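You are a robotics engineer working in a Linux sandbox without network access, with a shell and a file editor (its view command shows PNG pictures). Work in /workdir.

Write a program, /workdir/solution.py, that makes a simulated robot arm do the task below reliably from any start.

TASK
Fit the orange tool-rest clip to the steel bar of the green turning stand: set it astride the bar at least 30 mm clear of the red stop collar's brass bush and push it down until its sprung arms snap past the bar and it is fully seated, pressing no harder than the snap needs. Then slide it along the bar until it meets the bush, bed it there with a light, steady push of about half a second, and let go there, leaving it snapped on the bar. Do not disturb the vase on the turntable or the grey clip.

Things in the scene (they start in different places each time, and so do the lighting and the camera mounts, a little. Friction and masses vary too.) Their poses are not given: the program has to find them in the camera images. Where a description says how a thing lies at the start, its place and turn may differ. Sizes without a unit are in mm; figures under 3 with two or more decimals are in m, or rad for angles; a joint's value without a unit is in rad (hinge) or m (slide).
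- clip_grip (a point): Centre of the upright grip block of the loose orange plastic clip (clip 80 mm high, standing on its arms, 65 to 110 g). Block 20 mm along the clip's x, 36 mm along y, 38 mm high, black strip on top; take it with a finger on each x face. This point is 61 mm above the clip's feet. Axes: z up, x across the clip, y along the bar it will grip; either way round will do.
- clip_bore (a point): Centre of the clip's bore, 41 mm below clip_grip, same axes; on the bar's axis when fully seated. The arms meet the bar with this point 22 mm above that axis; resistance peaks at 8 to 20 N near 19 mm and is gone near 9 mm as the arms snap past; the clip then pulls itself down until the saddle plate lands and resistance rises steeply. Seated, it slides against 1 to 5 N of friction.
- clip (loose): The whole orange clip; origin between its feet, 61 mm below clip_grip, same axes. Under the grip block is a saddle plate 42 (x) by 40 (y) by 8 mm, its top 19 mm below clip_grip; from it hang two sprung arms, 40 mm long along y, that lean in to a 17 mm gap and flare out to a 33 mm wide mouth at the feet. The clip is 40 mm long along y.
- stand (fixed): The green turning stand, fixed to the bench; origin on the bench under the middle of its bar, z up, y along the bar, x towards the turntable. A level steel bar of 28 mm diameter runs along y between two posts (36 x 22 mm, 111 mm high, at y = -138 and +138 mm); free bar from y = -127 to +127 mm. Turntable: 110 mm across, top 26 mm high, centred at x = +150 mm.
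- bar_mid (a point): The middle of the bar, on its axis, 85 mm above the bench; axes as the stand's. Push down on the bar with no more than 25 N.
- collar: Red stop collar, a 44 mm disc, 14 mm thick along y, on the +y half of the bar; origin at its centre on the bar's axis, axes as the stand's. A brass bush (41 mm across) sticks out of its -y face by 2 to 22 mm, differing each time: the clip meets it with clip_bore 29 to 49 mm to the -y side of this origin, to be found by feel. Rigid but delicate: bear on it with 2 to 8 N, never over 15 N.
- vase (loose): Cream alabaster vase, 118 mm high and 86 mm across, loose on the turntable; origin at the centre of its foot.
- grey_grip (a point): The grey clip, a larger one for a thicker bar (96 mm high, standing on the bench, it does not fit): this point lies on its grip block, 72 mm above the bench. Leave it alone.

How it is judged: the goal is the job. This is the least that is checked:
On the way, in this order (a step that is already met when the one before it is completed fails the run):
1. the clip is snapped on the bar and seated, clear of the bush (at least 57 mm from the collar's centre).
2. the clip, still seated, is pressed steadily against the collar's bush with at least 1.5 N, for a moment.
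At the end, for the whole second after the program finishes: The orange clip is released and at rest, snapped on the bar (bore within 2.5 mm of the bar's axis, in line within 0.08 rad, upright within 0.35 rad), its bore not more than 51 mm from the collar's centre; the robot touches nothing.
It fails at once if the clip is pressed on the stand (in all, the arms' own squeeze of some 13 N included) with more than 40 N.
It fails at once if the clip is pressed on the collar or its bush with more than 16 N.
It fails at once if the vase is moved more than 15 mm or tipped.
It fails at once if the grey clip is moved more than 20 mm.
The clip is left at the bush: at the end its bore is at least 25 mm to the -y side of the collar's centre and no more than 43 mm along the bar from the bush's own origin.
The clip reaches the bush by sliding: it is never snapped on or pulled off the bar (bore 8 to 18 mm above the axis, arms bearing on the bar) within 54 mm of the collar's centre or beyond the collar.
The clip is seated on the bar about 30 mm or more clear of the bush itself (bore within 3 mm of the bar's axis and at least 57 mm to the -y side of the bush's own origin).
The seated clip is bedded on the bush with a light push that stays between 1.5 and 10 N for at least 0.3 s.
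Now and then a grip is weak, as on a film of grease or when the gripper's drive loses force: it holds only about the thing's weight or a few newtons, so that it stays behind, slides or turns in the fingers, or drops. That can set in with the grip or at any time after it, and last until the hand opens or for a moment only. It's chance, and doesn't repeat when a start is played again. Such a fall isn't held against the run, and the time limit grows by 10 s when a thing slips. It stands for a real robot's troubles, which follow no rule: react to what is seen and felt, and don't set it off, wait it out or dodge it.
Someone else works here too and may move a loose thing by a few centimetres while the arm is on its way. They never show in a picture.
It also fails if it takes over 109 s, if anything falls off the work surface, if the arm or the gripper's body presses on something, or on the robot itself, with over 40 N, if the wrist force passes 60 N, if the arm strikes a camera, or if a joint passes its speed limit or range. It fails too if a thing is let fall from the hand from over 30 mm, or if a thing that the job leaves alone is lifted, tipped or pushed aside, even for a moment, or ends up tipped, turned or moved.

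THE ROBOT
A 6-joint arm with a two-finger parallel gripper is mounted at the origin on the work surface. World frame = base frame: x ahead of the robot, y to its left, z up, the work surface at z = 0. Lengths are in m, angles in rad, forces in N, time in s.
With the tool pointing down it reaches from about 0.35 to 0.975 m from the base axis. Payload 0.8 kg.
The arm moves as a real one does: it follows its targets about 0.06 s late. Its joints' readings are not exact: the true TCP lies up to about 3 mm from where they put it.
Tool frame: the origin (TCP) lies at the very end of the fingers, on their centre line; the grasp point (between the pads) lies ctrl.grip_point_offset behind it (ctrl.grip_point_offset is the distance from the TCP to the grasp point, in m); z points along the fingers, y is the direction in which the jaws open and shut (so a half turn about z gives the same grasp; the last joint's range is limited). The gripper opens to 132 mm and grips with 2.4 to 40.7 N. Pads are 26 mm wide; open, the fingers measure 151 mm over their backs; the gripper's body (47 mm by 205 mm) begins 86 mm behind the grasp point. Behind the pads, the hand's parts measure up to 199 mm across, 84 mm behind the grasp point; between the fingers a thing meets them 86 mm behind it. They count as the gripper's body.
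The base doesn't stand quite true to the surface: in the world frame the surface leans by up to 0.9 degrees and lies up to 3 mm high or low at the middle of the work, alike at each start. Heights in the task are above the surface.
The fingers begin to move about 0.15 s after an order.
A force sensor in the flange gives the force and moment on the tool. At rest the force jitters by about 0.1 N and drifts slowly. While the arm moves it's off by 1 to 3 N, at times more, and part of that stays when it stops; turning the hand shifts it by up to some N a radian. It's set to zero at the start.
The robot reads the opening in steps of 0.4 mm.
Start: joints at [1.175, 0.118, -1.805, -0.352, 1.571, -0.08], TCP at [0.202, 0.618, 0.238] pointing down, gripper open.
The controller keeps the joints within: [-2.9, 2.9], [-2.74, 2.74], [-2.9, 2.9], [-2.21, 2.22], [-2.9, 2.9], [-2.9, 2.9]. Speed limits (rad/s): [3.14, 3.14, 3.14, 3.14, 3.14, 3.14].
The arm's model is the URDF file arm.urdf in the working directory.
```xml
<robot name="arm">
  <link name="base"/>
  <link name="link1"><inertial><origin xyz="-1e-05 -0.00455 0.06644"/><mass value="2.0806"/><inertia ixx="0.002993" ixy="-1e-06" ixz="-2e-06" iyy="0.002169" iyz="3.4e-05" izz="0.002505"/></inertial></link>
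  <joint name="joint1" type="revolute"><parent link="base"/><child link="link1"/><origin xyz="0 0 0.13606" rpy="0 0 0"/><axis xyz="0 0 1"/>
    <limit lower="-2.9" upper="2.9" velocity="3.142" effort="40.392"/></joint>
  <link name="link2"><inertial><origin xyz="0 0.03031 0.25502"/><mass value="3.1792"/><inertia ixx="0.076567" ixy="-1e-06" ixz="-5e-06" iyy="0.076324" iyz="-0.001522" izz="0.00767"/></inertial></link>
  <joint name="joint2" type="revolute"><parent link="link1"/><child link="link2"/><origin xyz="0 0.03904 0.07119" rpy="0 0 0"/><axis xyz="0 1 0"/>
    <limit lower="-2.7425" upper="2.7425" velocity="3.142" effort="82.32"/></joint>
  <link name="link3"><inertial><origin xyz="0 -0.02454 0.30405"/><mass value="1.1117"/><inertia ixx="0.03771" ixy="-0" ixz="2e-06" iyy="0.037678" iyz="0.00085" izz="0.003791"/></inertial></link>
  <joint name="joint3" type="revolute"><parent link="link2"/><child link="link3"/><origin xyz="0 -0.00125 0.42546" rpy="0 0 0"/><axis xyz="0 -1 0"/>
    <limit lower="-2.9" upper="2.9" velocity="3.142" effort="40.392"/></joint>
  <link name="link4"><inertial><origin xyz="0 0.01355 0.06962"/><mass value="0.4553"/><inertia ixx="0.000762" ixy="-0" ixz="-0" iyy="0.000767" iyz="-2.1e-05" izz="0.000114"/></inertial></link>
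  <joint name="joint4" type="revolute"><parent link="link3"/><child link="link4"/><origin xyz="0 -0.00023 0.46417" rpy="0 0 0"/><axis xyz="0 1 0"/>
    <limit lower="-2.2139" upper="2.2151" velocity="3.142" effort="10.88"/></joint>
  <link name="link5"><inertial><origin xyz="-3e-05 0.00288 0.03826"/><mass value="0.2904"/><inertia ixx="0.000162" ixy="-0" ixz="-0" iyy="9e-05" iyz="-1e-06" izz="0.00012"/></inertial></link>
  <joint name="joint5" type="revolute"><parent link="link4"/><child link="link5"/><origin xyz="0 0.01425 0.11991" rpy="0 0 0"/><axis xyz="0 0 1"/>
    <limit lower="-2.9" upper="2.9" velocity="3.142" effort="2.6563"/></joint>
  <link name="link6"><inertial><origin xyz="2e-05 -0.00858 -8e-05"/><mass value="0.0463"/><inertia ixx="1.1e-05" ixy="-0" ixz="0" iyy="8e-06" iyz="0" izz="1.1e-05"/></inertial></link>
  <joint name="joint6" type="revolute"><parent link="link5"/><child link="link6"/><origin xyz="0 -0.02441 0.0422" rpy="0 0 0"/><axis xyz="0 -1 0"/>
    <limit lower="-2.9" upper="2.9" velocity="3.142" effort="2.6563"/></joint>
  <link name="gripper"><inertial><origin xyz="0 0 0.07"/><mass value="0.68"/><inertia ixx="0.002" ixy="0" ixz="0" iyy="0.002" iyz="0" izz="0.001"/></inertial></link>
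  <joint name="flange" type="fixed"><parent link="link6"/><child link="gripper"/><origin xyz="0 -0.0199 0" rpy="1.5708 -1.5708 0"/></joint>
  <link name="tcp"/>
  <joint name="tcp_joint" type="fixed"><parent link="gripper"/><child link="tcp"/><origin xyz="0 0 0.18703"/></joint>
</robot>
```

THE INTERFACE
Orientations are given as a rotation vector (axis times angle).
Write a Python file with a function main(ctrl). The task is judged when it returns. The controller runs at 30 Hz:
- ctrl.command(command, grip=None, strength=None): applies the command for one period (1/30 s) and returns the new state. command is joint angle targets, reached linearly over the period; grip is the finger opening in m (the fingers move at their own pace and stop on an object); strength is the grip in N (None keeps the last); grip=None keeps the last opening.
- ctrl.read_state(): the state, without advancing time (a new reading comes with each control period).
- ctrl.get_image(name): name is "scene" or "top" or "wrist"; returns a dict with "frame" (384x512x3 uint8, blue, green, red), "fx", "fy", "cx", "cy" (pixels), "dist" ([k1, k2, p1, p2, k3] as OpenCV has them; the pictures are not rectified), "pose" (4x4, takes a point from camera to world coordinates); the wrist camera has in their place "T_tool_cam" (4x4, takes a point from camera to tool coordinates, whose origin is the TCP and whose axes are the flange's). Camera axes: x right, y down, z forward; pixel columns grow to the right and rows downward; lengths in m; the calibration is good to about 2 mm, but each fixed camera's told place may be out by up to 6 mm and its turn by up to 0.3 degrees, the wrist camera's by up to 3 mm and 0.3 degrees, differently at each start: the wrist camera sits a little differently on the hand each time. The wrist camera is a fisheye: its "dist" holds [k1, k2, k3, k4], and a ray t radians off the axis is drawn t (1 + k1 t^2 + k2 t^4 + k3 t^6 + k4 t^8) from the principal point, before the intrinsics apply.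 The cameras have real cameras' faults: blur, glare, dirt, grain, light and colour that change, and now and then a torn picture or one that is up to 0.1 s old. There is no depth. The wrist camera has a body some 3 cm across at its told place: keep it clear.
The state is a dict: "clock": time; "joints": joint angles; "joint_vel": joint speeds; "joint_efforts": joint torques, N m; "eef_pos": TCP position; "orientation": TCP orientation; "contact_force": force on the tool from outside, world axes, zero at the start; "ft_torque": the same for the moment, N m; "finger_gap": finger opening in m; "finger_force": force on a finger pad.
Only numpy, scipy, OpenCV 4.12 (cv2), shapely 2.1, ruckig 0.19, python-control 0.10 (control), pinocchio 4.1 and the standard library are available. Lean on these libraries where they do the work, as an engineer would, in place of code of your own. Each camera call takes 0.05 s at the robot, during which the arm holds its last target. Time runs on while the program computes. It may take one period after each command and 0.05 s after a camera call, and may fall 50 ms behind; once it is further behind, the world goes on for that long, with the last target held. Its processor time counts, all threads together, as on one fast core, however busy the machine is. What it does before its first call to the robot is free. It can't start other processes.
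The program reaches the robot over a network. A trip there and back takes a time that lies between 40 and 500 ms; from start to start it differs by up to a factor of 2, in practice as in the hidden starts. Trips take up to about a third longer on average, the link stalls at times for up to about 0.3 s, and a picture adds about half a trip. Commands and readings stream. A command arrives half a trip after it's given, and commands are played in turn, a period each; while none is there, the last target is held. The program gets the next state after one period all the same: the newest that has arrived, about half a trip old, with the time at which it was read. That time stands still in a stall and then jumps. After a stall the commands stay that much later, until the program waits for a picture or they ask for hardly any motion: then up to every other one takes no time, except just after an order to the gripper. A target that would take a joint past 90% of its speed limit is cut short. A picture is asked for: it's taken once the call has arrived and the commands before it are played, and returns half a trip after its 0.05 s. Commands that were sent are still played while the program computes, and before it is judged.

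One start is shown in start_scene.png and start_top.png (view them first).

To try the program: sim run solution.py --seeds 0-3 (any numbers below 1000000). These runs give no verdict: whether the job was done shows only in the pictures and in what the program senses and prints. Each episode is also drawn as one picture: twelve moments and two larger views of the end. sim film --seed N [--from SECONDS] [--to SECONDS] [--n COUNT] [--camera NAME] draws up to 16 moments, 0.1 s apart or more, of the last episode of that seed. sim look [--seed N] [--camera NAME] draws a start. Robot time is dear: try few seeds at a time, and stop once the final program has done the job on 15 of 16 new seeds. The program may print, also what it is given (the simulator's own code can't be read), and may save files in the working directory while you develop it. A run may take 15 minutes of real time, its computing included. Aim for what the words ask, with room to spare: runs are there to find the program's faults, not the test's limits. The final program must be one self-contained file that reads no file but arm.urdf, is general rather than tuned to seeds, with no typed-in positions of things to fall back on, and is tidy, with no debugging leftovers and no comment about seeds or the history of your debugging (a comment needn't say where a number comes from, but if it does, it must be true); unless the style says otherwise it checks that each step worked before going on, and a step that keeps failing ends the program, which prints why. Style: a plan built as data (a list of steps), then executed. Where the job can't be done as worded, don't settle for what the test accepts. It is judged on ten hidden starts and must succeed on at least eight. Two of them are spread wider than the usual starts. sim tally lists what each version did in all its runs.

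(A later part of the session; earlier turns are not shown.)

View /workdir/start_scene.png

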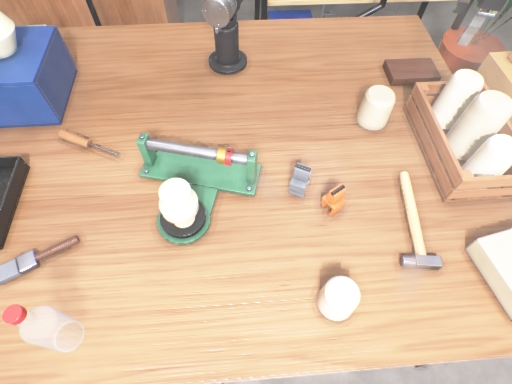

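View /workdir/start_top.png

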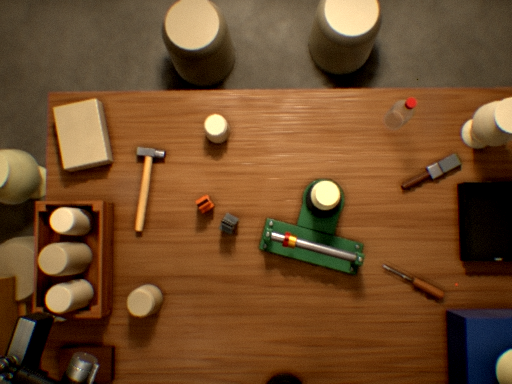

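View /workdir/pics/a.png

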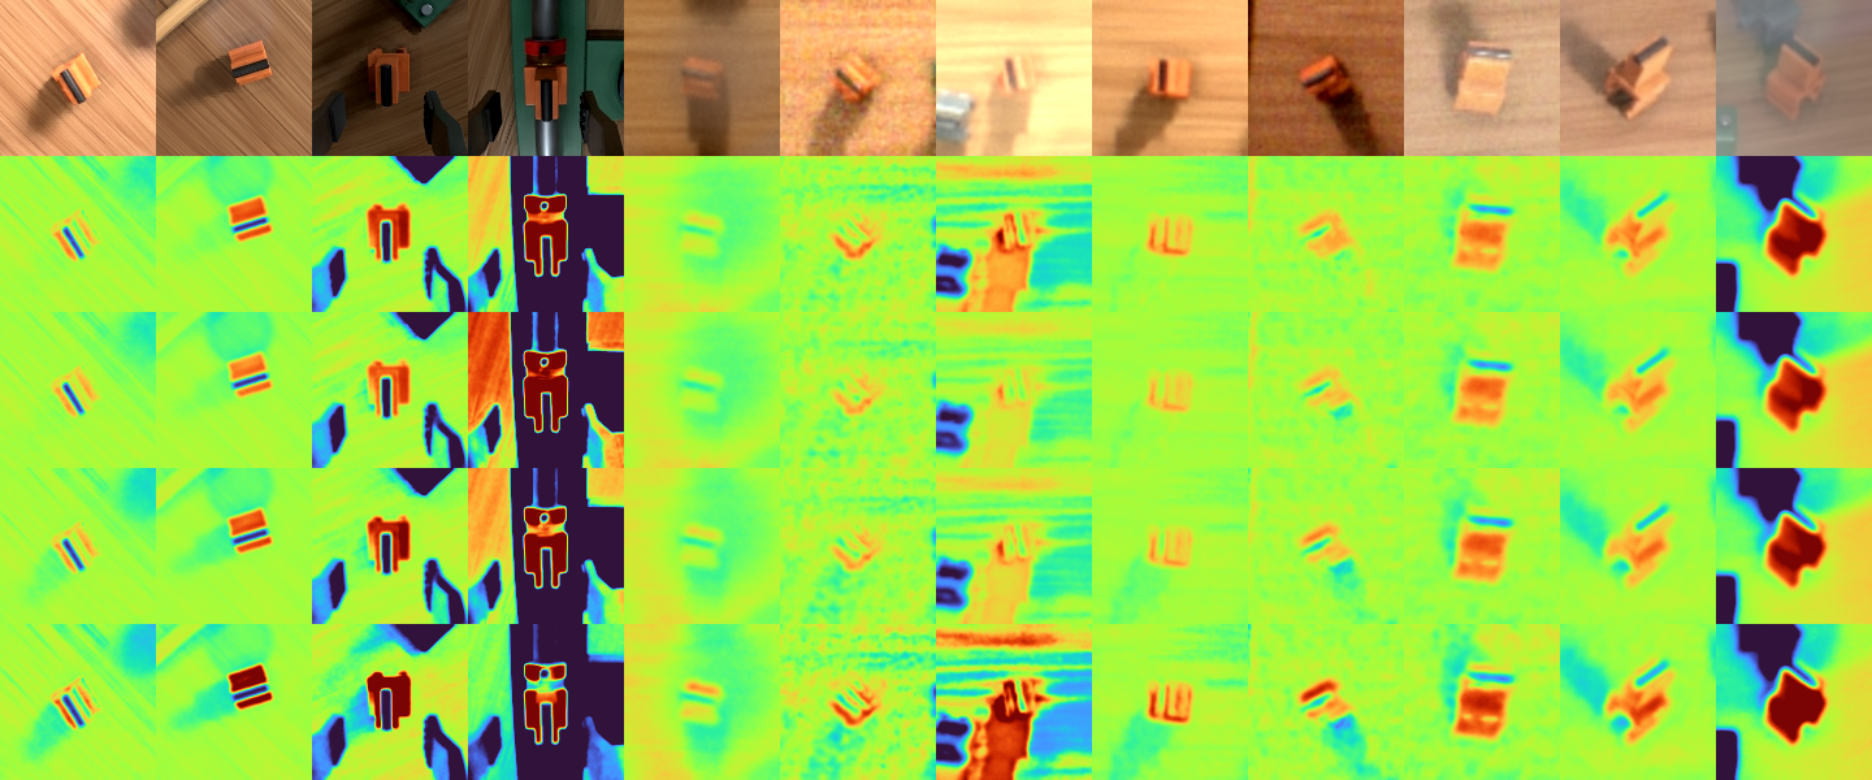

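```bash
cd /workdir; cat > solution.py <<'E'
"""Snap the orange clip on the stand's bar, slide it to the bush and bed it there.

The job is the list of steps in PLAN, at the end of the file. The fixed cameras find things
roughly, the wrist camera fits solid models to them, and the snap and the bush are found by feel.
Poses are 4x4 matrices. Lengths are in m, except the corners of the solid models, in mm.
"""
import itertools
from collections import Counter, deque
from dataclasses import dataclass
from typing import Callable

import cv2
import numpy as np
import pinocchio as pin
from numpy.linalg import inv, norm
from ruckig import InputParameter, Ruckig, Synchronization, Trajectory
from scipy import ndimage
from scipy.spatial import ConvexHull
from scipy.spatial.transform import Rotation

MM = 1e-3
PERIOD = 1 / 30

BAR_HEIGHT = 85 * MM
BORE_HEIGHT = 20 * MM         # above the clip's feet
FINGERTIP_HEIGHT = 47 * MM    # above the clip's feet: just clear of the saddle plate
CARRY_HEIGHT = 155 * MM       # of the clip's feet: clears the posts and the vase
VIEW_HEIGHT = 175 * MM        # of the empty hand
SNAP_PLACE = -89 * MM         # bore from the collar: 40 mm clear of the longest bush
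BUSH_RANGE = (-49 * MM, -29 * MM)   # bore from the collar where the clip can meet the bush
SIGHT_ERROR = 4 * MM

OPENING = 44 * MM
GRIP_STRENGTH = 40.0
SNAP_FORCE_LIMIT = 23.0
SEAT_FORCE = 1.5
BUSH_FORCE = 5.0

MAX_FAILURES = 4              # of any one step
LAST_RETRY = 92.0             # s; a later retry could not be finished in time


class StepFailed(Exception):
    """A step of the plan did not work; the message says why."""


# ---------------------------------------------------------------- geometry and models

def pose(xyz=(0, 0, 0), rotvec=(0, 0, 0)):
    T = np.eye(4)
    T[:3, :3] = Rotation.from_rotvec(rotvec).as_matrix()
    T[:3, 3] = xyz
    return T


def up(height):
    return pose((0, 0, height))


def turn(yaw):
    return pose(rotvec=(0, 0, yaw))


def at_height(T, z):
    return up(z - T[2, 3]) @ T


def apply(T, points):
    return np.asarray(points, float) @ T[:3, :3].T + T[:3, 3]


def unit(v):
    return v / norm(v, axis=-1, keepdims=True)


def plane_grid(centre, half, cell):
    """Square grid of points on the level plane through centre; rows run along x."""
    ticks = np.arange(-round(half / cell), round(half / cell) + 1) * cell
    x, y = np.meshgrid(ticks, ticks, indexing="ij")
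    return np.stack([x, y, np.zeros_like(x)], axis=-1) + centre


DOWN = pose(rotvec=(np.pi, 0, 0))
NOTHING, ORANGE, BLACK, GREEN, STEEL, HIDDEN = range(6)


class Solid:
    """A convex part of one material. HIDDEN parts only mask what lies behind them."""

    def __init__(self, material, corners):
        self.material = material
        self.corners = np.array(corners, float) * MM
        hull = ConvexHull(self.corners)
        self.planes = np.unique(hull.equations.round(9), axis=0)
        pairs = [(i, j, np.delete(hull.simplices[i], k))
                 for i, row in enumerate(hull.neighbors) for k, j in enumerate(row) if i < j]
        self.edges = np.array([self.corners[ends] for _, _, ends in pairs])
        self.edge_planes = np.array([hull.equations[[i, j]] for i, j, _ in pairs])

    def depth(self, eye, rays):
        """Distance along each ray at which it enters the solid, inf for a miss."""
        slope = rays @ self.planes[:, :3].T + 1e-12
        t = -(self.planes[:, :3] @ eye + self.planes[:, 3]) / slope
        enter = np.where(slope < 0, t, 0).max(axis=-1)
        leave = np.where(slope > 0, t, np.inf).min(axis=-1)
        return np.where(enter < leave, enter, np.inf)

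    def outline(self, eye, spacing):
        """Evenly spaced points of the outline seen from the eye, and their outward normals."""
        facing = self.edge_planes @ np.append(eye, 1) > 0
        start, end = self.edges[facing[:, 0] != facing[:, 1]].transpose(1, 0, 2)
        reach = np.cumsum(norm(end - start, axis=1))
        along = np.arange(spacing / 2, reach[-1], spacing)
        k = np.searchsorted(reach, along)
        tangents = unit(end - start)[k]
        points = end[k] - tangents * (reach[k] - along)[:, None]
        normals = unit(np.cross(tangents, points - eye))
        outward = np.sum(normals * (points - self.corners.mean(axis=0)), axis=1, keepdims=True)
        return points, normals * np.sign(outward)


def box(material, xs, ys, zs):
    return Solid(material, list(itertools.product(xs, ys, zs)))


def prism(material, section, ys):
    return Solid(material, [(x, y, z) for x, z in section for y in ys])


def rod(material, radius, z, ys, arc=2 * np.pi):
    angles = np.arange(0, arc + 0.01, np.pi / 12)
    return prism(material, zip(radius * np.cos(angles), z + radius * np.sin(angles)), ys)


def first_hit(solids, eye, points):
    """Material and distance of the first solid met on the line of sight to each point."""
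    rays = unit(points - eye)
    depths = np.array([solid.depth(eye, rays) for solid in solids])
    materials = np.array([solid.material for solid in solids])[depths.argmin(axis=0)]
    nearest = depths.min(axis=0)
    return np.where(np.isinf(nearest), NOTHING, materials), nearest


CLIP = [
    box(ORANGE, (-10, 10), (-18, 18), (42, 80)),
    box(ORANGE, (-21, 21), (-20, 20), (34, 42)),
    rod(BLACK, 4, 80, (-18, 18), arc=np.pi),
] + [prism(ORANGE, [(side * x, z) for x, z in section], (-20, 20))
     for side in (-1, 1)
     for section in ([(16, 34), (20, 34), (12.5, 9), (8.5, 9)],
                     [(8.5, 9), (12.5, 9), (19, 2), (16.5, 0)])]
CLIP_MIDDLE = (0, 0, 40 * MM)

STAND = [
    box(GREEN, (-50, 50), (-155, 155), (0, 12)),
    box(GREEN, (50, 150), (-60, 60), (0, 10)),
    box(GREEN, (-18, 18), (127, 149), (12, 105)),
    box(GREEN, (-18, 18), (-149, -127), (12, 105)),
    rod(STEEL, 14, 85, (-127, 127)),
    box(HIDDEN, (100, 220), (-66, 66), (0, 146)),
]

# The ways the clip can rest on a level support, its middle over the origin.
UPRIGHT = pose()
LYING = [
    pose((0, 40 * MM, 20 * MM), (np.pi / 2, 0, 0)),
    pose((-40 * MM, 0, 20 * MM), (0, np.pi / 2, 0)),
    pose((-38 * MM, 0, 32 * MM), (0, np.radians(106), 0)),
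]


def hand_solids(gap):
    """Bounds of the fingers and the gripper's body in the tool frame."""
    inner = gap / MM / 2
    fingers = [Solid(HIDDEN, [(x * half, side * (inner + y), z) for x in (-1, 1)
                              for half, z, back in ((15, 2, 12), (20, -98, 36))
                              for y in (0, back)]) for side in (-1, 1)]
    return fingers + [box(HIDDEN, (-27, 27), (-105, 105), (-190, -94))]


# ---------------------------------------------------------------- fitting models to pictures

class View:
    """One picture with its lens model, the camera's pose and the hand as it then was."""

    def __init__(self, image, tool, gap):
        self.bgr = image["frame"].astype(np.float32)
        blue, green, red = cv2.split(cv2.GaussianBlur(self.bgr, (0, 0), 0.8))
        self.orange = (red - 0.4 * green - 0.6 * blue) / (red + 20) ** 0.7
        self.green = (green - 0.7 * red - 0.3 * blue) / (green + 20) ** 0.7
        self.K = np.array([[image["fx"], 0, image["cx"]], [0, image["fy"], image["cy"]], [0, 0, 1]])
        self.dist = np.array(image["dist"], float)
        on_wrist = "T_tool_cam" in image
        self.lens = cv2.fisheye if on_wrist else cv2
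        self.camera = tool @ image["T_tool_cam"] if on_wrist else np.array(image["pose"])
        self.eye = self.camera[:3, 3]
        self.tool = tool
        self.hand = hand_solids(gap)

    def project(self, points):
        local = apply(inv(self.camera), points).reshape(-1, 1, 3)
        local[..., 2] = np.maximum(local[..., 2], MM)
        pixels = self.lens.projectPoints(local, np.zeros(3), np.zeros(3), self.K, self.dist)[0]
        return pixels.reshape(np.shape(points)[:-1] + (2,))

    def sees(self, points):
        """Which points are inside the picture and not behind the hand."""
        to_tool = inv(self.tool)
        clear = first_hit(self.hand, apply(to_tool, self.eye), apply(to_tool, points))[0] == NOTHING
        half_field = 1.25 if self.lens is cv2.fisheye else 0.8
        ahead = unit(points - self.eye) @ self.camera[:3, 2] > np.cos(half_field)
        pixels = self.project(points)
        framed = np.all((pixels > 1) & (pixels < np.array(self.bgr.shape[1::-1]) - 2), axis=-1)
        return clear & ahead & framed

    def sample(self, layer, points):
        """Values of a picture layer at a two-dimensional array of world points."""
        return cv2.remap(layer, self.project(points).astype(np.float32), None, cv2.INTER_LINEAR)

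    def colours(self, points):
        """Lab colours at the points, after evening out the exposure."""
        bgr = self.sample(self.bgr, points)
        level = np.float32(max(np.percentile(bgr, 99), 30))
        return cv2.cvtColor(np.clip(bgr / level, 0, 1) ** np.float32(0.8), cv2.COLOR_BGR2Lab)


def contour(solids, T, view, spacing):
    """Visible boundaries between materials: model points, normals and the kind of boundary."""
    eye = apply(inv(T), view.eye)
    outlines = [(s.material, *s.outline(eye, spacing)) for s in solids if s.material != HIDDEN]
    own = np.concatenate([np.full(len(p), material) for material, p, _ in outlines])
    points = np.vstack([p for _, p, _ in outlines])
    normals = np.vstack([n for _, _, n in outlines])
    inside, _ = first_hit(solids, eye, points - 0.5 * MM * normals)
    outside, _ = first_hit(solids, eye, points + 0.5 * MM * normals)
    _, beyond = first_hit(solids, eye, points + 0.02 * MM * normals)
    keep = ((inside == own) & (outside != own) & (outside != HIDDEN)
            & (beyond > norm(points - eye, axis=1) - MM) & view.sees(apply(T, points)))
    return points[keep], normals[keep], (10 * own + outside)[keep]


def edge_offsets(view, points, normals, kinds, reach):
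    """Distance along each normal to the colour step, the step's weight and a pixel's size."""
    pixel = norm(points - view.eye, axis=1) / view.K[0, 0]
    steps = np.arange(-reach - 3, reach + 3.1, 0.5)
    colours = view.colours(points[:, None] + (pixel[:, None] * steps)[..., None] * normals[:, None])
    response = np.zeros(colours.shape[:2])
    for kind in np.unique(kinds):
        group = colours[kinds == kind]
        inner = group[:, (steps <= -1) & (steps >= -max(reach, 3))].reshape(-1, 3)
        outer = group[:, (steps >= 1) & (steps <= max(reach, 3))].reshape(-1, 3)
        scatter = np.cov(inner.T) + np.cov(outer.T) + 9 * np.eye(3)
        discriminant = np.linalg.solve(scatter, outer.mean(axis=0) - inner.mean(axis=0))
        slope = ndimage.gaussian_filter1d(group @ discriminant, 1.6, axis=1, order=1)
        response[kinds == kind] = slope / max(np.median(slope.max(axis=1)), 0.05)
    nearby = response * np.exp(-0.5 * (steps / reach) ** 2)
    k, rows = nearby[:, 1:-1].argmax(axis=1) + 1, np.arange(len(points))
    before, peak, after = nearby[rows, k - 1], nearby[rows, k], nearby[rows, k + 1]
    fraction = np.clip(0.5 * (after - before) / np.maximum(2 * peak - before - after, 1e-9), -1, 1)
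    return (steps[k] + 0.5 * fraction) * pixel, np.clip(peak, 0, 1) ** 2, pixel


def fit_pose(solids, guess, views, slack, spacing, reaches):
    """Pull a model's contour onto the pictures' edges, searching reaches pixels in turn.

    slack is the expected error of the guess along and about the model's axes.
    Returns the pose and the share of the contour that lies on an edge.
    """
    T, agreement = guess, 0.0
    stiffness = np.diag(np.array(slack, float) ** -2)
    for reach in reaches:
        rows = []
        for view in views:
            points, normals, kinds = contour(solids, T, view, spacing)
            if len(points) >= 10:
                offset, weight, pixel = edge_offsets(
                    view, apply(T, points), normals @ T[:3, :3].T, kinds, reach)
                scaled = np.c_[normals, np.cross(points, normals), offset] / pixel[:, None]
                rows.append(np.c_[scaled, weight])
        if not rows:
            return guess, 0.0
        rows = np.vstack(rows)
        J, error, weight = rows[:, :6], rows[:, 6], rows[:, 7]
        moved = pin.log6(pin.SE3(inv(guess) @ T)).vector
        step = np.zeros(6)
        for _ in range(8):
            trust = weight / (1 + ((error - J @ step) / (0.3 * reach)) ** 2)
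            step = np.linalg.solve(J.T * trust @ J + stiffness,
                                   J.T * trust @ error - stiffness @ moved)
        T = T @ pose(step[:3], step[3:])
        agreement = np.mean((np.abs(error - J @ step) < 1) & (weight > 0.1))
    return T, agreement


# ---------------------------------------------------------------- seeing the stand

CELL = 4 * MM
BENCH = plane_grid((0.55, 0, 0), 0.6, CELL)[50:-45]


def rough_stand(views):
    """Pose at which the stand's footprint best matches the green on the bench."""
    grid = BENCH + (0, 0, 12 * MM)
    green = np.mean([np.clip(4 * v.sample(v.green, grid), -1, 1) for v in views], axis=0)
    patch = plane_grid((0, 0, 0), 0.24, CELL)
    green = np.pad(green, len(patch) // 2, constant_values=-1)

    def footprint(x, y, margin):
        return (((np.abs(x) < 50 + margin) & (np.abs(y) < 155 + margin))
                | (np.hypot(x - np.clip(x, 60, 150), y) < 60 + margin))

    matches = []
    for yaw in np.radians(np.arange(-180, 180, 5)):
        x, y, _ = np.moveaxis(apply(turn(-yaw), patch), -1, 0) / MM
        plate = footprint(x, y, 0) & (np.hypot(x - 150, y) > 55)
        rim = footprint(x, y, 20) & ~footprint(x, y, 0)
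        template = (plate / plate.sum() - rim / rim.sum()).astype(np.float32)
        _, score, _, (j, i) = cv2.minMaxLoc(cv2.matchTemplate(green, template, cv2.TM_CCORR))
        matches.append((score, i, j, yaw))
    _, i, j, yaw = max(matches)
    return pose(BENCH[i, j], (0, 0, yaw))


def colours_along_bar(view, axis, ys, radius):
    """Mean Lab colour at places along the y axis of a pose, either side of the top."""
    points = [[(radius * np.sin(a), y, radius * np.cos(a)) for y in ys]
              for a in (-0.6, -0.45, 0.45, 0.6)]
    return view.colours(apply(axis, points)).mean(axis=0)


def collar_place(view, stand):
    """The y of the red collar's centre on the stand."""
    ys = np.arange(-15, 127, 0.5) * MM
    colours = colours_along_bar(view, stand @ up(BAR_HEIGHT), ys, 22 * MM)
    redness = ndimage.uniform_filter1d(colours[:, 1] - 0.2 * colours[:, 2], 29)
    if redness.max() - np.median(redness) < 6:
        raise StepFailed("no red collar is seen on the bar")
    return ys[redness.argmax()]


# ---------------------------------------------------------------- seeing the clip

@dataclass
class Sighting:
    clip: np.ndarray
    agreement: float    # share of the model's contour that lies on edges
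    likeness: float     # correlation of the model's colours with the picture

    @property
    def score(self):
        return self.agreement + self.likeness

    @property
    def convincing(self):
        return self.agreement > 0.55 and self.likeness > 0.4 and self.score > 1.25


def best_of(sightings):
    return max(sightings, key=lambda sighting: sighting.score)


def orange_spots(views, collar):
    """Places on the bench that hold something small and orange, the likeliest first."""
    grid = BENCH + CLIP_MIDDLE
    collar_and_bush = [box(HIDDEN, (-27, 27), (-35, 14), (-27, 27))]
    ring = [np.round(55 * MM / CELL * np.array([np.cos(a), np.sin(a)])).astype(int)
            for a in np.arange(16) * np.pi / 8]
    votes = np.zeros(grid.shape[:2])
    for view in views:
        masked = first_hit(collar_and_bush, apply(inv(collar), view.eye), apply(inv(collar), grid))[0]
        seen = view.sees(grid) & (masked == NOTHING)
        orange = view.sample(view.orange, grid)
        wood = np.median(orange[seen])
        orange = ndimage.grey_closing(np.where(seen, np.maximum(orange, 0.7 * wood), wood), size=4)
        orange = ndimage.gaussian_filter(orange, 8 * MM / CELL)
        around = np.sort([np.roll(orange, shift, (0, 1)) for shift in ring], axis=0)[-3]
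        votes += np.tanh(np.maximum(orange - around, 0) / 0.5) * seen
    i, j = np.nonzero((votes == ndimage.maximum_filter(votes, 21)) & (votes > 0.3))
    return list(BENCH[i, j][np.argsort(-votes[i, j])])


def orange_contrast(view, grid):
    """How much more orange than its surroundings each grid point is, and which are seen."""
    seen = view.sees(grid)
    orange = view.sample(view.orange, grid)
    if seen.mean() < 0.1:
        return np.zeros_like(orange), seen
    level = max(np.median(orange[seen]), 0.4 * np.percentile(orange[seen], 99))
    return np.where(seen, np.clip(orange - level, -0.5, 0.8), 0).astype(np.float32), seen


def clip_template(T, eye, centre, half, cell):
    """The clip as seen from the eye, drawn on the level plane through centre."""
    n = round(half / cell)
    template = np.zeros((2 * n + 1, 2 * n + 1), np.float32)
    parts = [(apply(T, solid.corners), solid.material) for solid in CLIP]
    for corners, material in sorted(parts, key=lambda part: -norm(part[0].mean(axis=0) - eye)):
        flat = eye + (corners - eye) * (centre[2] - eye[2]) / (corners[:, 2:] - eye[2])
        pixels = np.round(((flat - centre)[:, 1::-1] / cell + n) * 16).astype(np.int32)
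        shade = 1 if material == ORANGE else -0.5
        cv2.fillConvexPoly(template, cv2.convexHull(pixels), shade, shift=4)
    return cv2.GaussianBlur(template, (0, 0), 0.8)


def fit_clip(view, guess, slack):
    """Refine a guess of the clip's pose and rate the result."""
    clip, agreement = fit_pose(CLIP, guess, [view], slack, 2 * MM, (4, 3, 3, 2, 2))
    centre, half, cell = apply(clip, CLIP_MIDDLE), 54 * MM, 1.5 * MM
    contrast, seen = orange_contrast(view, plane_grid(centre, half, cell))
    template = clip_template(clip, view.eye, centre, half, cell)
    likeness = cv2.matchTemplate(contrast, template * seen, cv2.TM_CCOEFF_NORMED).item()
    return Sighting(clip, agreement, likeness)


def match_clip(view, support, rest):
    """Search all turns of the clip, resting in one way within 50 mm of a support point."""
    centre, half, cell = support + CLIP_MIDDLE, 54 * MM, 2 * MM
    contrast, _ = orange_contrast(view, plane_grid(centre, half + 50 * MM, cell))
    places = plane_grid(support, 50 * MM, cell)
    matches = []
    for yaw in np.radians(np.arange(0, 180 if rest is UPRIGHT else 360, 9)):
        template = clip_template(pose(support, (0, 0, yaw)) @ rest, view.eye, centre, half, cell)
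        _, score, _, (j, i) = cv2.minMaxLoc(cv2.matchTemplate(contrast, template, cv2.TM_CCOEFF_NORMED))
        matches.append((score, i, j, yaw))
    _, i, j, yaw = max(matches)
    lean = 0.004 if rest is UPRIGHT else 0.06
    to_clip = np.abs(rest[:3, :3].T)
    slack = np.r_[to_clip @ (10 * MM, 10 * MM, 4 * MM), to_clip @ (lean, lean, 0.2)]
    return fit_clip(view, pose(places[i, j], (0, 0, yaw)) @ rest, slack)


def clip_in_hand(view, grasp):
    """Fit the held clip, which may have slid or turned between the pads."""
    slack = (2 * MM, 4 * MM, 4 * MM, 0.02, 0.003, 0.003)
    as_gripped = fit_clip(view, view.tool @ inv(grasp), slack)
    pad = up(-12 * MM)
    shifted = best_of(
        fit_clip(view, view.tool @ pad @ pose((0, 0, slid), (0, turned, 0)) @ inv(grasp @ pad), slack)
        for slid in np.array([0, 8, 16, 24]) * MM for turned in (-0.3, -0.15, 0, 0.15, 0.3))
    return shifted if shifted.score > as_gripped.score + 0.1 else as_gripped


# ---------------------------------------------------------------- the arm

class Arm:
    """Cartesian motion, pictures and readings on top of the joint controller."""

    def __init__(self, ctrl):
        self.model = pin.buildModelFromUrdf("arm.urdf")
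        self.data = self.model.createData()
        self.frame = self.model.getFrameId("tcp")
        self.ctrl = ctrl
        self.readings = deque([ctrl.read_state()], maxlen=60)
        self.joints = np.array(self.state["joints"])
        self.target = self.forward(self.joints)

    @property
    def state(self):
        return self.readings[-1]

    @property
    def clock(self):
        return self.state["clock"]

    @property
    def gap(self):
        return self.state["finger_gap"]

    @property
    def tool(self):
        return self.forward(np.array(self.state["joints"]))

    def recent(self, key, seconds):
        return np.array([s[key] for s in self.readings if s["clock"] >= self.clock - seconds])

    def force(self, seconds):
        return self.recent("contact_force", seconds).mean(axis=0)

    def forward(self, joints):
        pin.framesForwardKinematics(self.model, self.data, joints)
        return self.data.oMf[self.frame].homogeneous.copy()

    def inverse(self, targets):
        """Joints at the end of a path of tool poses; None if the arm cannot follow it."""
        joints = self.joints
        for T in targets:
            for _ in range(30):
                now = self.forward(joints)
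                error = np.r_[T[:3, 3] - now[:3, 3], pin.log3(T[:3, :3] @ now[:3, :3].T)]
                if np.abs(error).max() < 1e-6:
                    break
                J = pin.computeFrameJacobian(
                    self.model, self.data, joints, self.frame, pin.LOCAL_WORLD_ALIGNED)
                joints = joints + np.linalg.solve(J.T @ J + 1e-6 * np.eye(6), J.T @ error)
            else:
                return None
            near_singular = min(abs(np.sin(joints[2])), abs(np.sin(joints[4]))) < 0.25
            if near_singular or np.any(np.abs(joints) > self.model.upperPositionLimit - 0.05):
                return None
        return joints

    def command(self, target=None, **gripper):
        """Send one period's target; None holds the last one."""
        if target is not None:
            joints = self.inverse([target])
            if joints is None:
                raise StepFailed("the pose is out of the arm's reach")
            self.joints, self.target = joints, target
        state = self.ctrl.command(self.joints, **gripper)
        if state["clock"] > self.clock:
            self.readings.append(state)

    @staticmethod
    def coordinates(T):
        """Position and yaw, pitch, roll; yaw is unwrapped to suit the last joint's range."""
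        yaw, pitch, roll = Rotation.from_matrix((T @ DOWN)[:3, :3]).as_euler("ZYX")
        bearing = np.arctan2(T[1, 3], T[0, 3])
        return [*T[:3, 3], bearing + (yaw - bearing + np.pi) % (2 * np.pi) - np.pi, pitch, roll]

    def line(self, start, goal, speed=0.35, period=PERIOD):
        """Jerk-limited straight path, one pose per period."""
        request, path = InputParameter(6), Trajectory(6)
        request.synchronization = Synchronization.Phase
        request.current_position = np.round(self.coordinates(start), 6)
        request.target_position = np.round(self.coordinates(goal), 6)
        request.max_velocity = [speed] * 3 + [1.3, 0.8, 0.8]
        request.max_acceleration = [0.5] * 3 + [2.5] * 3
        request.max_jerk = [1.5] * 3 + [8] * 3
        Ruckig(6).calculate(request, path)
        points = [path.at_time(min(t, path.duration))[0]
                  for t in np.arange(0, path.duration + period, period)]
        return [pose(p[:3], Rotation.from_euler("ZYX", p[3:]).as_rotvec()) @ DOWN for p in points]

    def can_reach(self, *goals):
        legs = zip((self.target, *goals), goals)
        return self.inverse(T for leg in legs for T in self.line(*leg, period=0.15)) is not None

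    def move(self, goal, speed=0.35):
        if not self.can_reach(goal):
            raise StepFailed("the pose is out of the arm's reach")
        for target in self.line(self.target, goal, speed):
            self.command(target)

    def rise(self, height):
        if self.target[2, 3] < height - 5 * MM:
            self.move(at_height(self.target, height))

    def descend(self, goal, speed, limit):
        """Move down from rest; stop and return False if something pushes back by over limit."""
        zero = self.force(0.3)
        for target in self.line(self.target, goal, speed):
            self.command(target)
            if (self.force(0.07) - zero)[2] > limit:
                self.command(at_height(target, min(self.tool[2, 3], target[2, 3] + 10 * MM)))
                return False
        self.settle()
        return (self.force(0.1) - zero)[2] <= limit

    def hold(self, seconds):
        until = self.clock + seconds
        while self.clock < until:
            self.command()

    def settle(self):
        """Wait until the readings show the arm at rest at its target."""
        until = self.clock + 2.5
        while self.clock < until:
            self.command()
            track = self.recent("eef_pos", 0.2)
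            arrived = norm(track[-1] - self.target[:3, 3]) < 3 * MM
            if arrived and len(track) > 3 and np.ptp(track, axis=0).max() < 0.5 * MM:
                return

    def grip(self, opening):
        """Order an opening and wait until the fingers have reached it or stopped on something."""
        before, until = self.gap, self.clock + 2.5
        self.command(grip=opening, strength=GRIP_STRENGTH)
        while self.clock < until and abs(self.gap - opening) > 1.5 * MM:
            self.command()
            gaps = self.recent("finger_gap", 0.2)
            if abs(self.gap - before) > 2 * MM and len(gaps) > 3 and np.ptp(gaps) < 0.5 * MM:
                return

    def look(self, camera="wrist"):
        image = self.ctrl.get_image(camera)
        self.command()
        return View(image, self.tool, self.gap)


# ---------------------------------------------------------------- what is known of the job

@dataclass
class Job:
    arm: Arm
    overview: list = None       # fixed cameras' views
    stand: np.ndarray = None
    collar_y: float = None
    facing: np.ndarray = None   # tool axes in the axes of the stand or of the gripped clip
    spots: list = None          # places still to be searched for the clip
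    clip: np.ndarray = None     # where the clip was last seen or left
    grasp: np.ndarray = None    # the tool in the clip's frame while it is held
    zero: np.ndarray = None     # force reading with nothing touching
    seated: bool = False
    friction: float = 4.0       # of the seated clip on the bar; measured while sliding
    bedded_at: float = None

    @property
    def collar(self):
        return self.stand @ pose((0, self.collar_y, BAR_HEIGHT))

    @property
    def lying(self):
        return self.clip[2, 2] < 0.7

    @property
    def holding(self):
        return self.grasp is not None and self.arm.gap > 16 * MM

    def on_bar(self, bore):
        """Pose of the upright clip with its bore at a point of the collar's frame."""
        return self.collar @ pose(bore) @ up(-BORE_HEIGHT)

    def bore(self, clip=None):
        """The bore in the collar's frame; by default, that of the held clip."""
        clip = self.arm.tool @ inv(self.grasp) if clip is None else clip
        return (inv(self.collar) @ clip @ up(BORE_HEIGHT))[:3, 3]

    def load(self, seconds):
        """Force on the clip in the stand's axes."""
        return (self.arm.force(seconds) - self.zero) @ self.stand[:3, :3]

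    def check_holding(self):
        if not self.holding:
            raise StepFailed("the clip has slipped out of the fingers")

    def steer(self, bore):
        self.check_holding()
        self.arm.command(self.on_bar(bore) @ self.grasp)

    def ride(self, along=None):
        """One period on the bar: aim at a place along it and yield to every other load.

        The joint servos integrate their error, so aiming a little beyond the measured
        position, the way the load pushes, lets the load die away without hunting.
        """
        aim = self.bore(self.arm.target @ inv(self.grasp))
        give = np.array([0.3, 0.9, 0.3]) * MM * (self.load(0.15) - (0, 0, SEAT_FORCE))
        aim += 0.1 * (self.bore() + give - aim)
        if along is not None:
            aim[1] = along
        self.steer(aim)


def looks_seated(job, clip):
    x, _, z = job.bore(clip)
    return abs(x) < 4 * MM and abs(z) < 8 * MM and abs(clip[:3, 1] @ job.stand[:3, 1]) > 0.99


def sight_clip(job, view, spot):
    """Best sighting of the loose clip near a spot, however it rests there."""
    x, y, _ = apply(inv(job.stand), spot)
    supports = [0.0]
    if -0.07 < x < 0.2 and abs(y) < 0.17:
        supports.append(job.stand[2, 3] + 12 * MM)
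    sightings = [match_clip(view, np.r_[spot[:2], z], UPRIGHT) for z in supports]
    if abs(x) < 0.05 and abs(y) < 0.13:
        slack = (1.5 * MM, 10 * MM, 3 * MM, 0.004, 0.03, 0.01)
        for height in (0, 22 * MM):
            support = job.on_bar((0, y - job.collar_y, height))[:3, 3]
            along = job.bore(match_clip(view, support, UPRIGHT).clip)[1]
            sightings += [fit_clip(view, job.collar @ pose((0, along, 0), (0, roll, 0))
                                   @ up(height - BORE_HEIGHT), slack) for roll in (-0.2, 0, 0.2)]
    if best_of(sightings).score < 1.55:
        sightings += [match_clip(view, np.r_[spot[:2], z], rest) for z in supports for rest in LYING]
    return best_of(sightings)


def look_down_on(job, spot, height):
    """Take a wrist picture from above a spot; None if the arm cannot get there."""
    arm = job.arm
    usual = np.arctan2(*(job.stand @ job.facing)[1::-1, 0])
    for yaw in (usual, np.arctan2(spot[1], spot[0]) + np.pi / 2):
        tool = pose((*spot[:2], height), (0, 0, yaw)) @ pose((-40 * MM, 0, 0)) @ DOWN
        if norm(tool[:2, 3]) > 0.3 and arm.can_reach(tool):
            arm.rise(VIEW_HEIGHT)
            arm.move(tool)
            arm.settle()
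            return arm.look()
    return None


# ---------------------------------------------------------------- room for a leaning hand

def height_map(job):
    """Heights over BENCH: the stand by its model, anything else not wood-coloured as tall."""
    local = apply(inv(job.stand), BENCH)
    foreign = np.ones(BENCH.shape[:2], bool)
    for view in job.overview:
        orange = view.sample(view.orange, BENCH)
        foreign &= orange < 0.55 * np.median(orange[view.sees(BENCH)])
    heights = np.zeros(foreign.shape)
    for solid in STAND:
        low, high = solid.corners.min(axis=0), solid.corners.max(axis=0)
        covered = np.all((local > low)[..., :2] & (local < high)[..., :2], axis=-1)
        fittings = 12 * MM if high[2] > BAR_HEIGHT else 0
        heights[covered] = np.maximum(heights[covered], high[2] + fittings)
    foreign &= ndimage.maximum_filter(heights, 7) == 0
    heights[ndimage.binary_opening(foreign, iterations=2)] = 0.11
    return ndimage.maximum_filter(heights, 3)


def has_room(heights, tool, opening):
    """Whether the fingers, body, camera and wrist stay above everything under them."""
    def block(*ranges):
        return np.array(list(itertools.product(
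            *(np.linspace(low, high, int((high - low) / 15) + 2) for low, high in ranges)))) * MM

    half = opening / MM / 2
    parts = [(block((-13, 13), (-half - 10, half + 10), (-30, 0)), -4 * MM),
             (block((-16, 16), (-half - 24, half + 24), (-97, -45)), 5 * MM),
             (block((-24, 24), (-103, 103), (-187, -97)), 10 * MM),
             (block((50, 88), (-8, 32), (-187, -150)), 15 * MM),
             (block((-45, 45), (-45, 45), (-270, -187)), 15 * MM)]
    for points, margin in parts:
        points = apply(tool, points)
        cells = (points - BENCH[0, 0])[:, :2].T / CELL
        if np.any(points[:, 2] < ndimage.map_coordinates(heights, cells, order=0) + margin):
            return False
    return True


def leaning_grasps(clip):
    """Grasps of a lying clip's block with the hand leaning towards its top, and their widths."""
    top = unit(clip[:3, 2] * (1, 1, 0))
    width = 20 * MM if abs(clip[2, 1]) > 0.7 else 36 * MM
    block = pose(apply(clip, (0, 0, 63 * MM)), (0, 0, np.arctan2(top[1], top[0])))
    support = min(apply(clip, solid.corners)[:, 2].min() for solid in CLIP)
    for lean, flip in itertools.product(np.radians([45, 55, 32, 20]), (0, np.pi)):
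        tool = block @ pose(rotvec=(0, lean, 0)) @ turn(flip) @ DOWN @ up(9 * MM)
        lowest = support + 13 * MM * np.sin(lean) + 5 * MM
        yield at_height(tool, max(tool[2, 3], lowest)), width


def plan_righting(job):
    """A grasp of the lying clip and a free place where that grasp can stand it up."""
    heights = height_map(job)
    room = ndimage.distance_transform_edt(heights == 0)[::10, ::10] * CELL
    places = BENCH[::10, ::10]
    places = places[(room > 0.09) & (np.abs(norm(places, axis=-1) - 0.55) < 0.15)]
    places = sorted(places, key=lambda place: norm(place - job.clip[:3, 3]))[:25]
    for pick, width in leaning_grasps(job.clip):
        grasp = inv(job.clip) @ pick
        above = at_height(pick, 0.2)
        if grasp[2, 2] > -0.25 or not has_room(heights, pick, width + 20 * MM):
            continue
        if not job.arm.can_reach(above, pick):
            continue
        lean_yaw = np.arctan2(-grasp[1, 2], -grasp[0, 2])
        for place, swing in itertools.product(places, (0, 0.7, -0.7)):
            standing = pose(place, (0, 0, np.arctan2(place[1], place[0]) + swing - lean_yaw))
            put = standing @ grasp
            if has_room(heights, put, width + 20 * MM) and job.arm.can_reach(
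                    above, at_height(put, 0.2), put):
                return pick, width, standing
    raise StepFailed("the clip has fallen where the hand has no room to stand it up")


def set_down(job, standing):
    """Stand the held clip on the bench by feel and let go of it."""
    arm, put = job.arm, standing @ job.grasp
    arm.move(at_height(put, arm.target[2, 3]))
    arm.move(up(12 * MM) @ put, 0.15)
    arm.settle()
    arm.descend(up(-10 * MM) @ put, 0.008, 2.0)
    arm.grip(max(OPENING, arm.gap + 20 * MM))
    job.clip, job.grasp = standing, None


# ---------------------------------------------------------------- the steps

def survey(job):
    job.overview = [job.arm.look("top"), job.arm.look("scene")]
    job.stand, agreement = fit_pose(STAND, rough_stand(job.overview), job.overview,
                                    (0.02, 0.02, MM, 0.002, 0.002, 0.1), 8 * MM, (4, 3, 3))
    if agreement < 0.3:
        raise StepFailed("the green stand is not seen on the bench")


def measure_stand(job):
    arm = job.arm
    for side in (1, -1):
        job.facing = turn(side * np.pi / 2) @ DOWN
        ends = [job.stand @ pose((0, y, 0.14)) @ job.facing for y in (0.1, -0.1)]
        if arm.can_reach(*ends):
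            break
    arm.command(grip=0.1)
    arm.move(job.stand @ pose((0, -side * 0.06, VIEW_HEIGHT)) @ job.facing)
    arm.settle()
    view = arm.look()
    arm.command(grip=OPENING)
    stand, agreement = fit_pose(STAND, job.stand, [view], (0.02, 0.02, 0.006, 0.01, 0.006, 0.1),
                                5 * MM, (8, 6, 4, 3, 2, 2))
    if agreement < 0.55:
        raise StepFailed("the stand's model does not fit the wrist picture")
    job.stand, job.collar_y = stand, collar_place(view, stand)
    job.spots = orange_spots(job.overview + [view], job.collar)[:3]


def find_clip(job):
    arm = job.arm
    if not job.spots:
        near = apply(job.stand, (0, 0.25, 0)) if job.clip is None else job.clip[:3, 3]
        bearing, distance = np.arctan2(near[1], near[0]), max(norm(near[:2]) - 0.2, 0.35)
        arm.rise(VIEW_HEIGHT)
        arm.move(turn(bearing) @ pose((distance, 0, 0.25)) @ DOWN)
        job.overview = [arm.look("top"), arm.look("scene")]
        job.spots = orange_spots(job.overview + [arm.look()], job.collar)[:3]
    while job.spots:
        spot = job.spots.pop(0)
        view = look_down_on(job, spot, VIEW_HEIGHT)
        sighting = view and sight_clip(job, view, spot)
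        if sighting and sighting.convincing:
            job.clip, job.seated, job.spots = sighting.clip, looks_seated(job, sighting.clip), []
            return
    raise StepFailed("the orange clip is not seen")


def stand_clip_up(job):
    arm = job.arm
    pick, width, standing = plan_righting(job)
    arm.command(grip=width + 20 * MM)
    arm.move(at_height(pick, 0.2))
    arm.move(up(45 * MM) @ pick, 0.2)
    arm.settle()
    if not arm.descend(pick, 0.03, 6.0):
        raise StepFailed("the fingers met something on the way down to the fallen clip")
    arm.grip(0)
    if abs(arm.gap - width) > 6 * MM:
        raise StepFailed("the fingers did not close on the fallen clip")
    job.grasp = inv(job.clip) @ pick
    arm.rise(0.2)
    job.check_holding()
    set_down(job, standing)
    arm.rise(VIEW_HEIGHT)
    arm.command(grip=OPENING)


def line_up(job):
    """Hover over the clip until a fresh picture shows it between the fingers."""
    arm = job.arm
    hover = up(FINGERTIP_HEIGHT + 55 * MM) @ job.facing
    ways = sorted((job.clip, job.clip @ turn(np.pi)), key=lambda T: -T[:3, 1] @ job.stand[:3, 1])
    job.clip = ways[0] if arm.can_reach(ways[0] @ turn(0.1) @ hover) else ways[1]
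    for _ in range(3):
        tool = job.clip @ hover
        arm.move(at_height(tool, max(tool[2, 3], 0.125)))
        arm.settle()
        sighting = sight_clip(job, arm.look(), job.clip[:3, 3])
        if not sighting.convincing or sighting.clip[2, 2] < 0.7:
            raise StepFailed("the clip is not standing under the hand")
        clip = sighting.clip @ turn(0 if sighting.clip[:3, 1] @ job.clip[:3, 1] > 0 else np.pi)
        change, job.clip = inv(job.clip) @ clip, clip
        if norm(change[:2, 3]) < 8 * MM and abs(change[0, 1]) < 0.15:
            return
    raise StepFailed("the clip keeps moving")


def grip_clip(job):
    arm = job.arm
    grasp = up(FINGERTIP_HEIGHT) @ job.facing
    arm.move(job.clip @ up(42 * MM) @ grasp)
    if not arm.descend(job.clip @ grasp, 0.04, 7.0):
        raise StepFailed("the fingers met something on the way down to the clip")
    arm.hold(0.2)
    job.zero = arm.force(0.3)
    arm.grip(0)
    if abs(arm.gap - 20 * MM) > 2 * MM:
        raise StepFailed(f"the fingers stopped {arm.gap / MM:.0f} mm apart, not on the grip block")
    job.grasp = grasp
    if job.seated:
        arm.move(job.on_bar(job.bore()) @ grasp, 0.02)


def carry_to_bar(job):
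    arm = job.arm
    arm.rise(CARRY_HEIGHT + FINGERTIP_HEIGHT)
    job.check_holding()
    over = job.on_bar((0, SNAP_PLACE, 52 * MM)) @ job.grasp
    arm.move(at_height(over, arm.target[2, 3]))
    job.check_holding()
    arm.move(over)
    arm.settle()
    job.zero = arm.force(0.2)
    view = arm.look()
    job.check_holding()
    stand, agreement = fit_pose(STAND, job.stand, [view], (3 * MM, MM, MM, 0.001, 0.001, 0.002),
                                5 * MM, (3, 2, 2))
    if agreement > 0.5:
        job.stand = stand
    sighting = clip_in_hand(view, job.grasp)
    if sighting.agreement > 0.5:
        job.grasp = inv(sighting.clip) @ view.tool


def snap_on(job):
    """Feed the clip down through the snap and stop as soon as the saddle lands."""
    arm, height, peak, snapped = job.arm, 30 * MM, 0.0, False
    arm.move(job.on_bar((0, SNAP_PLACE, height)) @ job.grasp, 0.04)
    arm.settle()
    arm.hold(0.2)
    if norm(job.load(0.3)) < 3:
        job.zero = arm.force(0.3)
    while height > -14 * MM:
        across, _, resistance = job.load(0.1)
        reached = job.bore()[2]
        peak = max(peak, resistance)
        if resistance > SNAP_FORCE_LIMIT:
            raise StepFailed("the clip does not snap on within the force allowed")
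        if snapped and resistance > SEAT_FORCE and reached < 7 * MM:
            job.seated = True
            return
        snapped = snapped or (peak > 4 and resistance < SEAT_FORCE and reached < 15 * MM)
        height -= (2.5 * MM if height < 5 * MM else 6 * MM) * PERIOD
        job.steer((0.2 * MM * across, SNAP_PLACE, height))
    raise StepFailed("no snap and landing were felt")


def ease_off(job):
    """Let the load on the seated clip die away."""
    until = job.arm.clock + 2.5
    while job.arm.clock < until and np.any(np.abs(job.load(0.15)) > (2.5, 1.2, 3.5)):
        job.ride()


def confirm_seat(job):
    until = job.arm.clock + 0.8
    while job.arm.clock < until:
        job.ride()
    ease_off(job)
    if abs(job.bore()[2]) > 9 * MM:
        raise StepFailed("the clip is not down on the bar")


def bedding_force(job):
    """Friction takes between none and all of its share, so allow for half of it."""
    return BUSH_FORCE + job.friction / 2


def slide_to_bush(job):
    aim = job.bore()[1]
    track = []
    while True:
        along, push = job.bore()[1], -job.load(0.2)[1]
        track.append((along, push))
        sliding = [force for y, force in track if 2 * MM < along - y < 10 * MM]
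        if len(sliding) > 15:
            job.friction = float(np.clip(np.median(sliding), 1, 5))
        if along > BUSH_RANGE[0] - SIGHT_ERROR and push > bedding_force(job) - 0.5:
            return
        if along > BUSH_RANGE[1] + SIGHT_ERROR:
            raise StepFailed("the bush was not felt: the clip slides in the fingers")
        if push > 10 or aim - along > 30 * MM:
            raise StepFailed("the clip sticks on the bar")
        aim += (12 * MM if aim < BUSH_RANGE[0] - 8 * MM else 3.5 * MM) * PERIOD
        job.ride(aim)


def bed_on_bush(job):
    """Hold the push until it has been steady, with the clip standing still, for half a second."""
    arm = job.arm
    aim = job.bore(arm.target @ inv(job.grasp))[1]
    started = steady_since = arm.clock
    place = job.bore()[1]
    while arm.clock - steady_since < 0.55:
        along, shortfall = job.bore()[1], bedding_force(job) + job.load(0.2)[1]
        if arm.clock - started > 4 or along > BUSH_RANGE[1] + SIGHT_ERROR:
            raise StepFailed("the push on the bush does not hold steady")
        if abs(shortfall) > 1.2 or abs(along - place) > 0.4 * MM:
            steady_since, place = arm.clock, along
            aim += np.clip(shortfall, -3, 3) * MM * PERIOD
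        job.ride(aim)
    job.bedded_at = place


def let_go(job):
    """Unload the arm first, or it would spring forward as the fingers open."""
    arm = job.arm
    ease_off(job)
    job.clip = arm.tool @ inv(job.grasp)
    arm.grip(OPENING)
    if arm.gap < OPENING - 5 * MM:
        raise StepFailed("the fingers did not open")
    job.grasp = None
    arm.rise(VIEW_HEIGHT)


def inspect(job):
    job.arm.settle()
    for _ in range(2):
        sighting = sight_clip(job, job.arm.look(), job.clip[:3, 3])
        short = job.bedded_at - job.bore(sighting.clip)[1]
        if sighting.convincing and looks_seated(job, sighting.clip) and short < SIGHT_ERROR:
            return
    raise StepFailed("the clip is not seen seated where it met the bush")


def recover(job):
    """Free the hand without letting the clip fall, and lift it clear."""
    arm = job.arm
    if job.holding and (job.seated or norm(job.bore()[::2]) < 10 * MM):
        job.seated = True
        let_go(job)
    elif job.holding:
        arm.rise(CARRY_HEIGHT + FINGERTIP_HEIGHT)
        set_down(job, job.clip)
    elif job.grasp is not None and job.seated:
        job.clip = job.on_bar((0, job.bore()[1] - 25 * MM, 0))
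    job.grasp = None
    arm.grip(max(OPENING, min(arm.gap + 10 * MM, 56 * MM)))
    arm.rise(VIEW_HEIGHT)
    arm.command(grip=OPENING)
    if job.seated:
        job.spots, job.seated = [job.clip[:3, 3]], False


# ---------------------------------------------------------------- the plan

@dataclass
class Step:
    name: str
    action: Callable
    retry_from: str = "find the clip"
    needed: Callable = lambda job: True


PLAN = [
    Step("survey the bench", survey, retry_from="survey the bench"),
    Step("measure the stand", measure_stand, retry_from="measure the stand"),
    Step("find the clip", find_clip),
    Step("stand the fallen clip up", stand_clip_up, needed=lambda job: job.lying),
    Step("line up over the clip", line_up),
    Step("grip the clip", grip_clip),
    Step("carry it to the bar", carry_to_bar, needed=lambda job: not job.seated),
    Step("snap it on", snap_on, needed=lambda job: not job.seated),
    Step("confirm the seat", confirm_seat),
    Step("slide it to the bush", slide_to_bush),
    Step("bed it on the bush", bed_on_bush),
    Step("let go", let_go),
    Step("inspect the result", inspect),
]


def execute(plan, job):
    names = [step.name for step in plan]
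    failures = Counter()
    index = 0
    while index < len(plan):
        step = plan[index]
        try:
            if step.needed(job):
                step.action(job)
                print(f"{job.arm.clock:5.1f} s  done: {step.name}")
            index += 1
        except StepFailed as failure:
            print(f"{job.arm.clock:5.1f} s  failed: {step.name}: {failure}")
            failures[step.name] += 1
            recover(job)
            if failures[step.name] >= MAX_FAILURES:
                raise StepFailed(f"'{step.name}' keeps failing: {failure}") from failure
            if job.arm.clock > LAST_RETRY:
                raise StepFailed(f"no time is left to retry '{step.name}': {failure}") from failure
            index = names.index(step.retry_from)


def main(ctrl):
    cv2.setNumThreads(1)
    try:
        execute(PLAN, Job(Arm(ctrl)))
        print("The clip is snapped on the bar and bedded on the bush.")
    except StepFailed as failure:
        print(f"Stopped: {failure}")
E
cat > dev/trace.py <<'E'

np.set_printoptions(precision=1,suppress=True,linewidth=200)
_sh=lambda T:(T[:3,3]*1e3,Rotation.from_matrix(T[:3,:3]).as_euler('xyz',degrees=True))
def _wrap(st):
    a=st.action
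    def f(job):
        TAG[0]=st.name
        try: a(job)
        finally:
            TAG[0]='recover'
            with open(job.arm.ctrl.name,'ab') as h:_pk.dump(('x',dict(step=st.name,t=job.arm.clock,**{k:v for k,v in vars(job).items() if k not in('arm','overview')})),h)
        if st.name=='measure the stand': print('   stand',*_sh(job.stand),job.collar_y,np.array(job.spots)[:,:2].ravel()*1e3)
        if st.name in('confirm the seat','bed it on the bush'): print('   bore',job.bore()*1e3,'load',job.load(.4),'fr',round(job.friction,1))
    st.action=f
for _s in PLAN:_wrap(_s)
_sc=sight_clip
def sight_clip(job,v,spot):
    s=_sc(job,v,spot); print('   sight',*_sh(s.clip),'%.2f %.2f'%(s.agreement,s.likeness),'bore',job.bore(s.clip)*1e3); return s
_ch=clip_in_hand
def clip_in_hand(v,g):
    s=_ch(v,g); print('   inhand',*_sh(g@inv(v.tool)@s.clip),'%.2f %.2f'%(s.agreement,s.likeness)); return s
E
cat > dev/t9.py <<'E'
import sys,pickle,glob,time; sys.path[:0]=['dev','.']
from load import *; import solution as S; from solution import *
cv2.setNumThreads(1); np.set_printoptions(precision=1,suppress=True,linewidth=200)
sh=lambda T:(T[:3,3]*1e3,Rotation.from_matrix(T[:3,:3]).as_euler('xyz',degrees=True))
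now=time.process_time
for f in('740875','556081'):
    d=load(f'data/r_{f}.pkl');V=[v for _,_,v in views(S,d)]
    t=now();T=rough_stand(V[:2]);print(*sh(T),now()-t)
    T,a=fit_pose(STAND,T,V[:2],(0.02, 0.02, MM, 0.002, 0.002, 0.1), 8 * MM, (4, 3, 3));print(*sh(T),a)
    for v in V[2:5]:
        T2,a=fit_pose(STAND,T,[v], (0.02, 0.02, 0.006, 0.01, 0.006, 0.1),5 * MM, (8, 6, 4, 3, 2, 2));print(*sh(T2),a,collar_place(v,T2))
    job=Job(None,V[:2],T2,collar_place(v,T2)); t=now()
    sp=orange_spots(V[:2]+[v],job.collar);print(np.array(sp)[:4,:2].ravel()*1e3,now()-t)
    for v in V[5:8]:
        t=now();s=sight_clip(job,v,sp[0]);print('sight',*sh(s.clip),s.agreement,s.likeness,now()-t)
    g=up(.047)@turn(np.pi/2)@DOWN
    for v in V[8:11]:
        t=now();s=clip_in_hand(v,g);print('hand',*sh(g@inv(v.tool)@s.clip),s.agreement,s.likeness,now()-t)
    for v in V[11:]:
        t=now();s=sight_clip(job,v,v.tool[:3,3]);print('end',*sh(inv(job.collar)@s.clip@up(.02)),s.agreement,s.likeness,now()-t)
    cv2.imwrite(f'pics/h{f}.png',(height_map(job)*1500).astype(np.uint8))
E
mkdir -p data/old; cp data/r_* data/old; OMP_NUM_THREADS=1 python3 dev/t9.py
```

```text
[ 486. -160.    0.] [  0.   0. -20.] 0.17499400999999992
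[ 484.9 -157.8    2.5] [  0.    0.  -22.2] 0.6481481481481481
[ 483.  -163.5   -3.9] [  0.    0.  -22.6] 0.9033613445378151 0.08700000000000001
[ 482.7 -161.9   -5.5] [ -0.1  -0.5 -22.5] 0.8556338028169014 0.08650000000000001
[ 483.  -162.7   -4. ] [  0.   -0.2 -22.6] 0.9452554744525548 0.08650000000000001
[ 806. -436.  914. -384.  642.  172.  294. -444.] 0.1731448
sight [ 756. -486.    0.] [  0.   0. 171.] 0.0 1.0 0.12785276899999998
sight [ 756. -486.    0.] [  0.   0. 171.] 0.0 1.0 0.12663076000000006
sight [ 756. -486.    0.] [  0.   0. 171.] 0.0 1.0 0.12744571999999987
hand [ 1.2 -0.7  1.4] [-0.4 -0.  -0. ] 0.9591836734693877 0.49605002999305725 0.37981102
hand [ 1.1 -0.1  2.4] [-0.3 -0.  -0. ] 0.7040816326530612 0.4633174240589142 0.3783276099999999
hand [1.2 0.  4. ] [ 0.1 -0.  -0. ] 0.5151515151515151 0.5199165940284729 0.37769625000000007
end [-14.5 -65.3 -58.1] [ 166.3   66.7 -104.6] 0.6870748299319728 0.5737290978431702 0.5548131199999999
end [  0.2 -47.3   4.1] [ 0.  -0.8 -0. ] 0.8128342245989305 0.5555602312088013 0.56768266
[590. -56.   0.] [ 0.  0. 20.] 0.13910730000000004
[585.6 -53.6  -3.6] [ 0.  -0.  20.7] 0.6444444444444445
[593.  -66.6  -3.7] [ 0.1 -0.2 20.1] 0.9319148936170213 0.0635
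[591.4 -65.1  -6.7] [-0.  -0.7 20.2] 0.8896797153024911 0.0625
[592.6 -66.3  -3.6] [-0.1 -0.5 20.1] 0.9291044776119403 0.0635
[ 462.  112.  898. -432.  238.  564.  570.    8.] 0.1368371100000001
sight [467.4 115.2   1.5] [-0.  -0.  65.6] 1.0 0.8880873322486877 0.039773839999999616
sight [468.8 118.5   0.5] [ 0.  -0.  66.4] 1.0 0.9111946821212769 0.04019738000000039
sight [468.2 118.5  -1.5] [ 0.1 -0.  66.3] 0.9325153374233128 0.865723192691803 0.03932213999999945
hand [ -2.3  -3.1 -12.1] [-0.6 -0.  -0. ] 0.9401709401709402 0.5969324111938477 0.3841351389999996
hand [-1.8 -0.8 -4.4] [0.2 0.  0. ] 0.7477477477477478 0.5420587062835693 0.3783728599999998
hand [-1.4 -8.8  0.5] [-7.6  0.   0. ] 0.7391304347826086 0.4841175973415375 0.38783197999999963
end [ -0.2 -39.1   0.8] [0.  0.5 0.1] 0.6446280991735537 0.6054561138153076 0.55603639
end [ -0.4 -38.3   0.9] [-0.   3.1  0.2] 0.8770949720670391 0.706912636756897 0.2635208200000001
```

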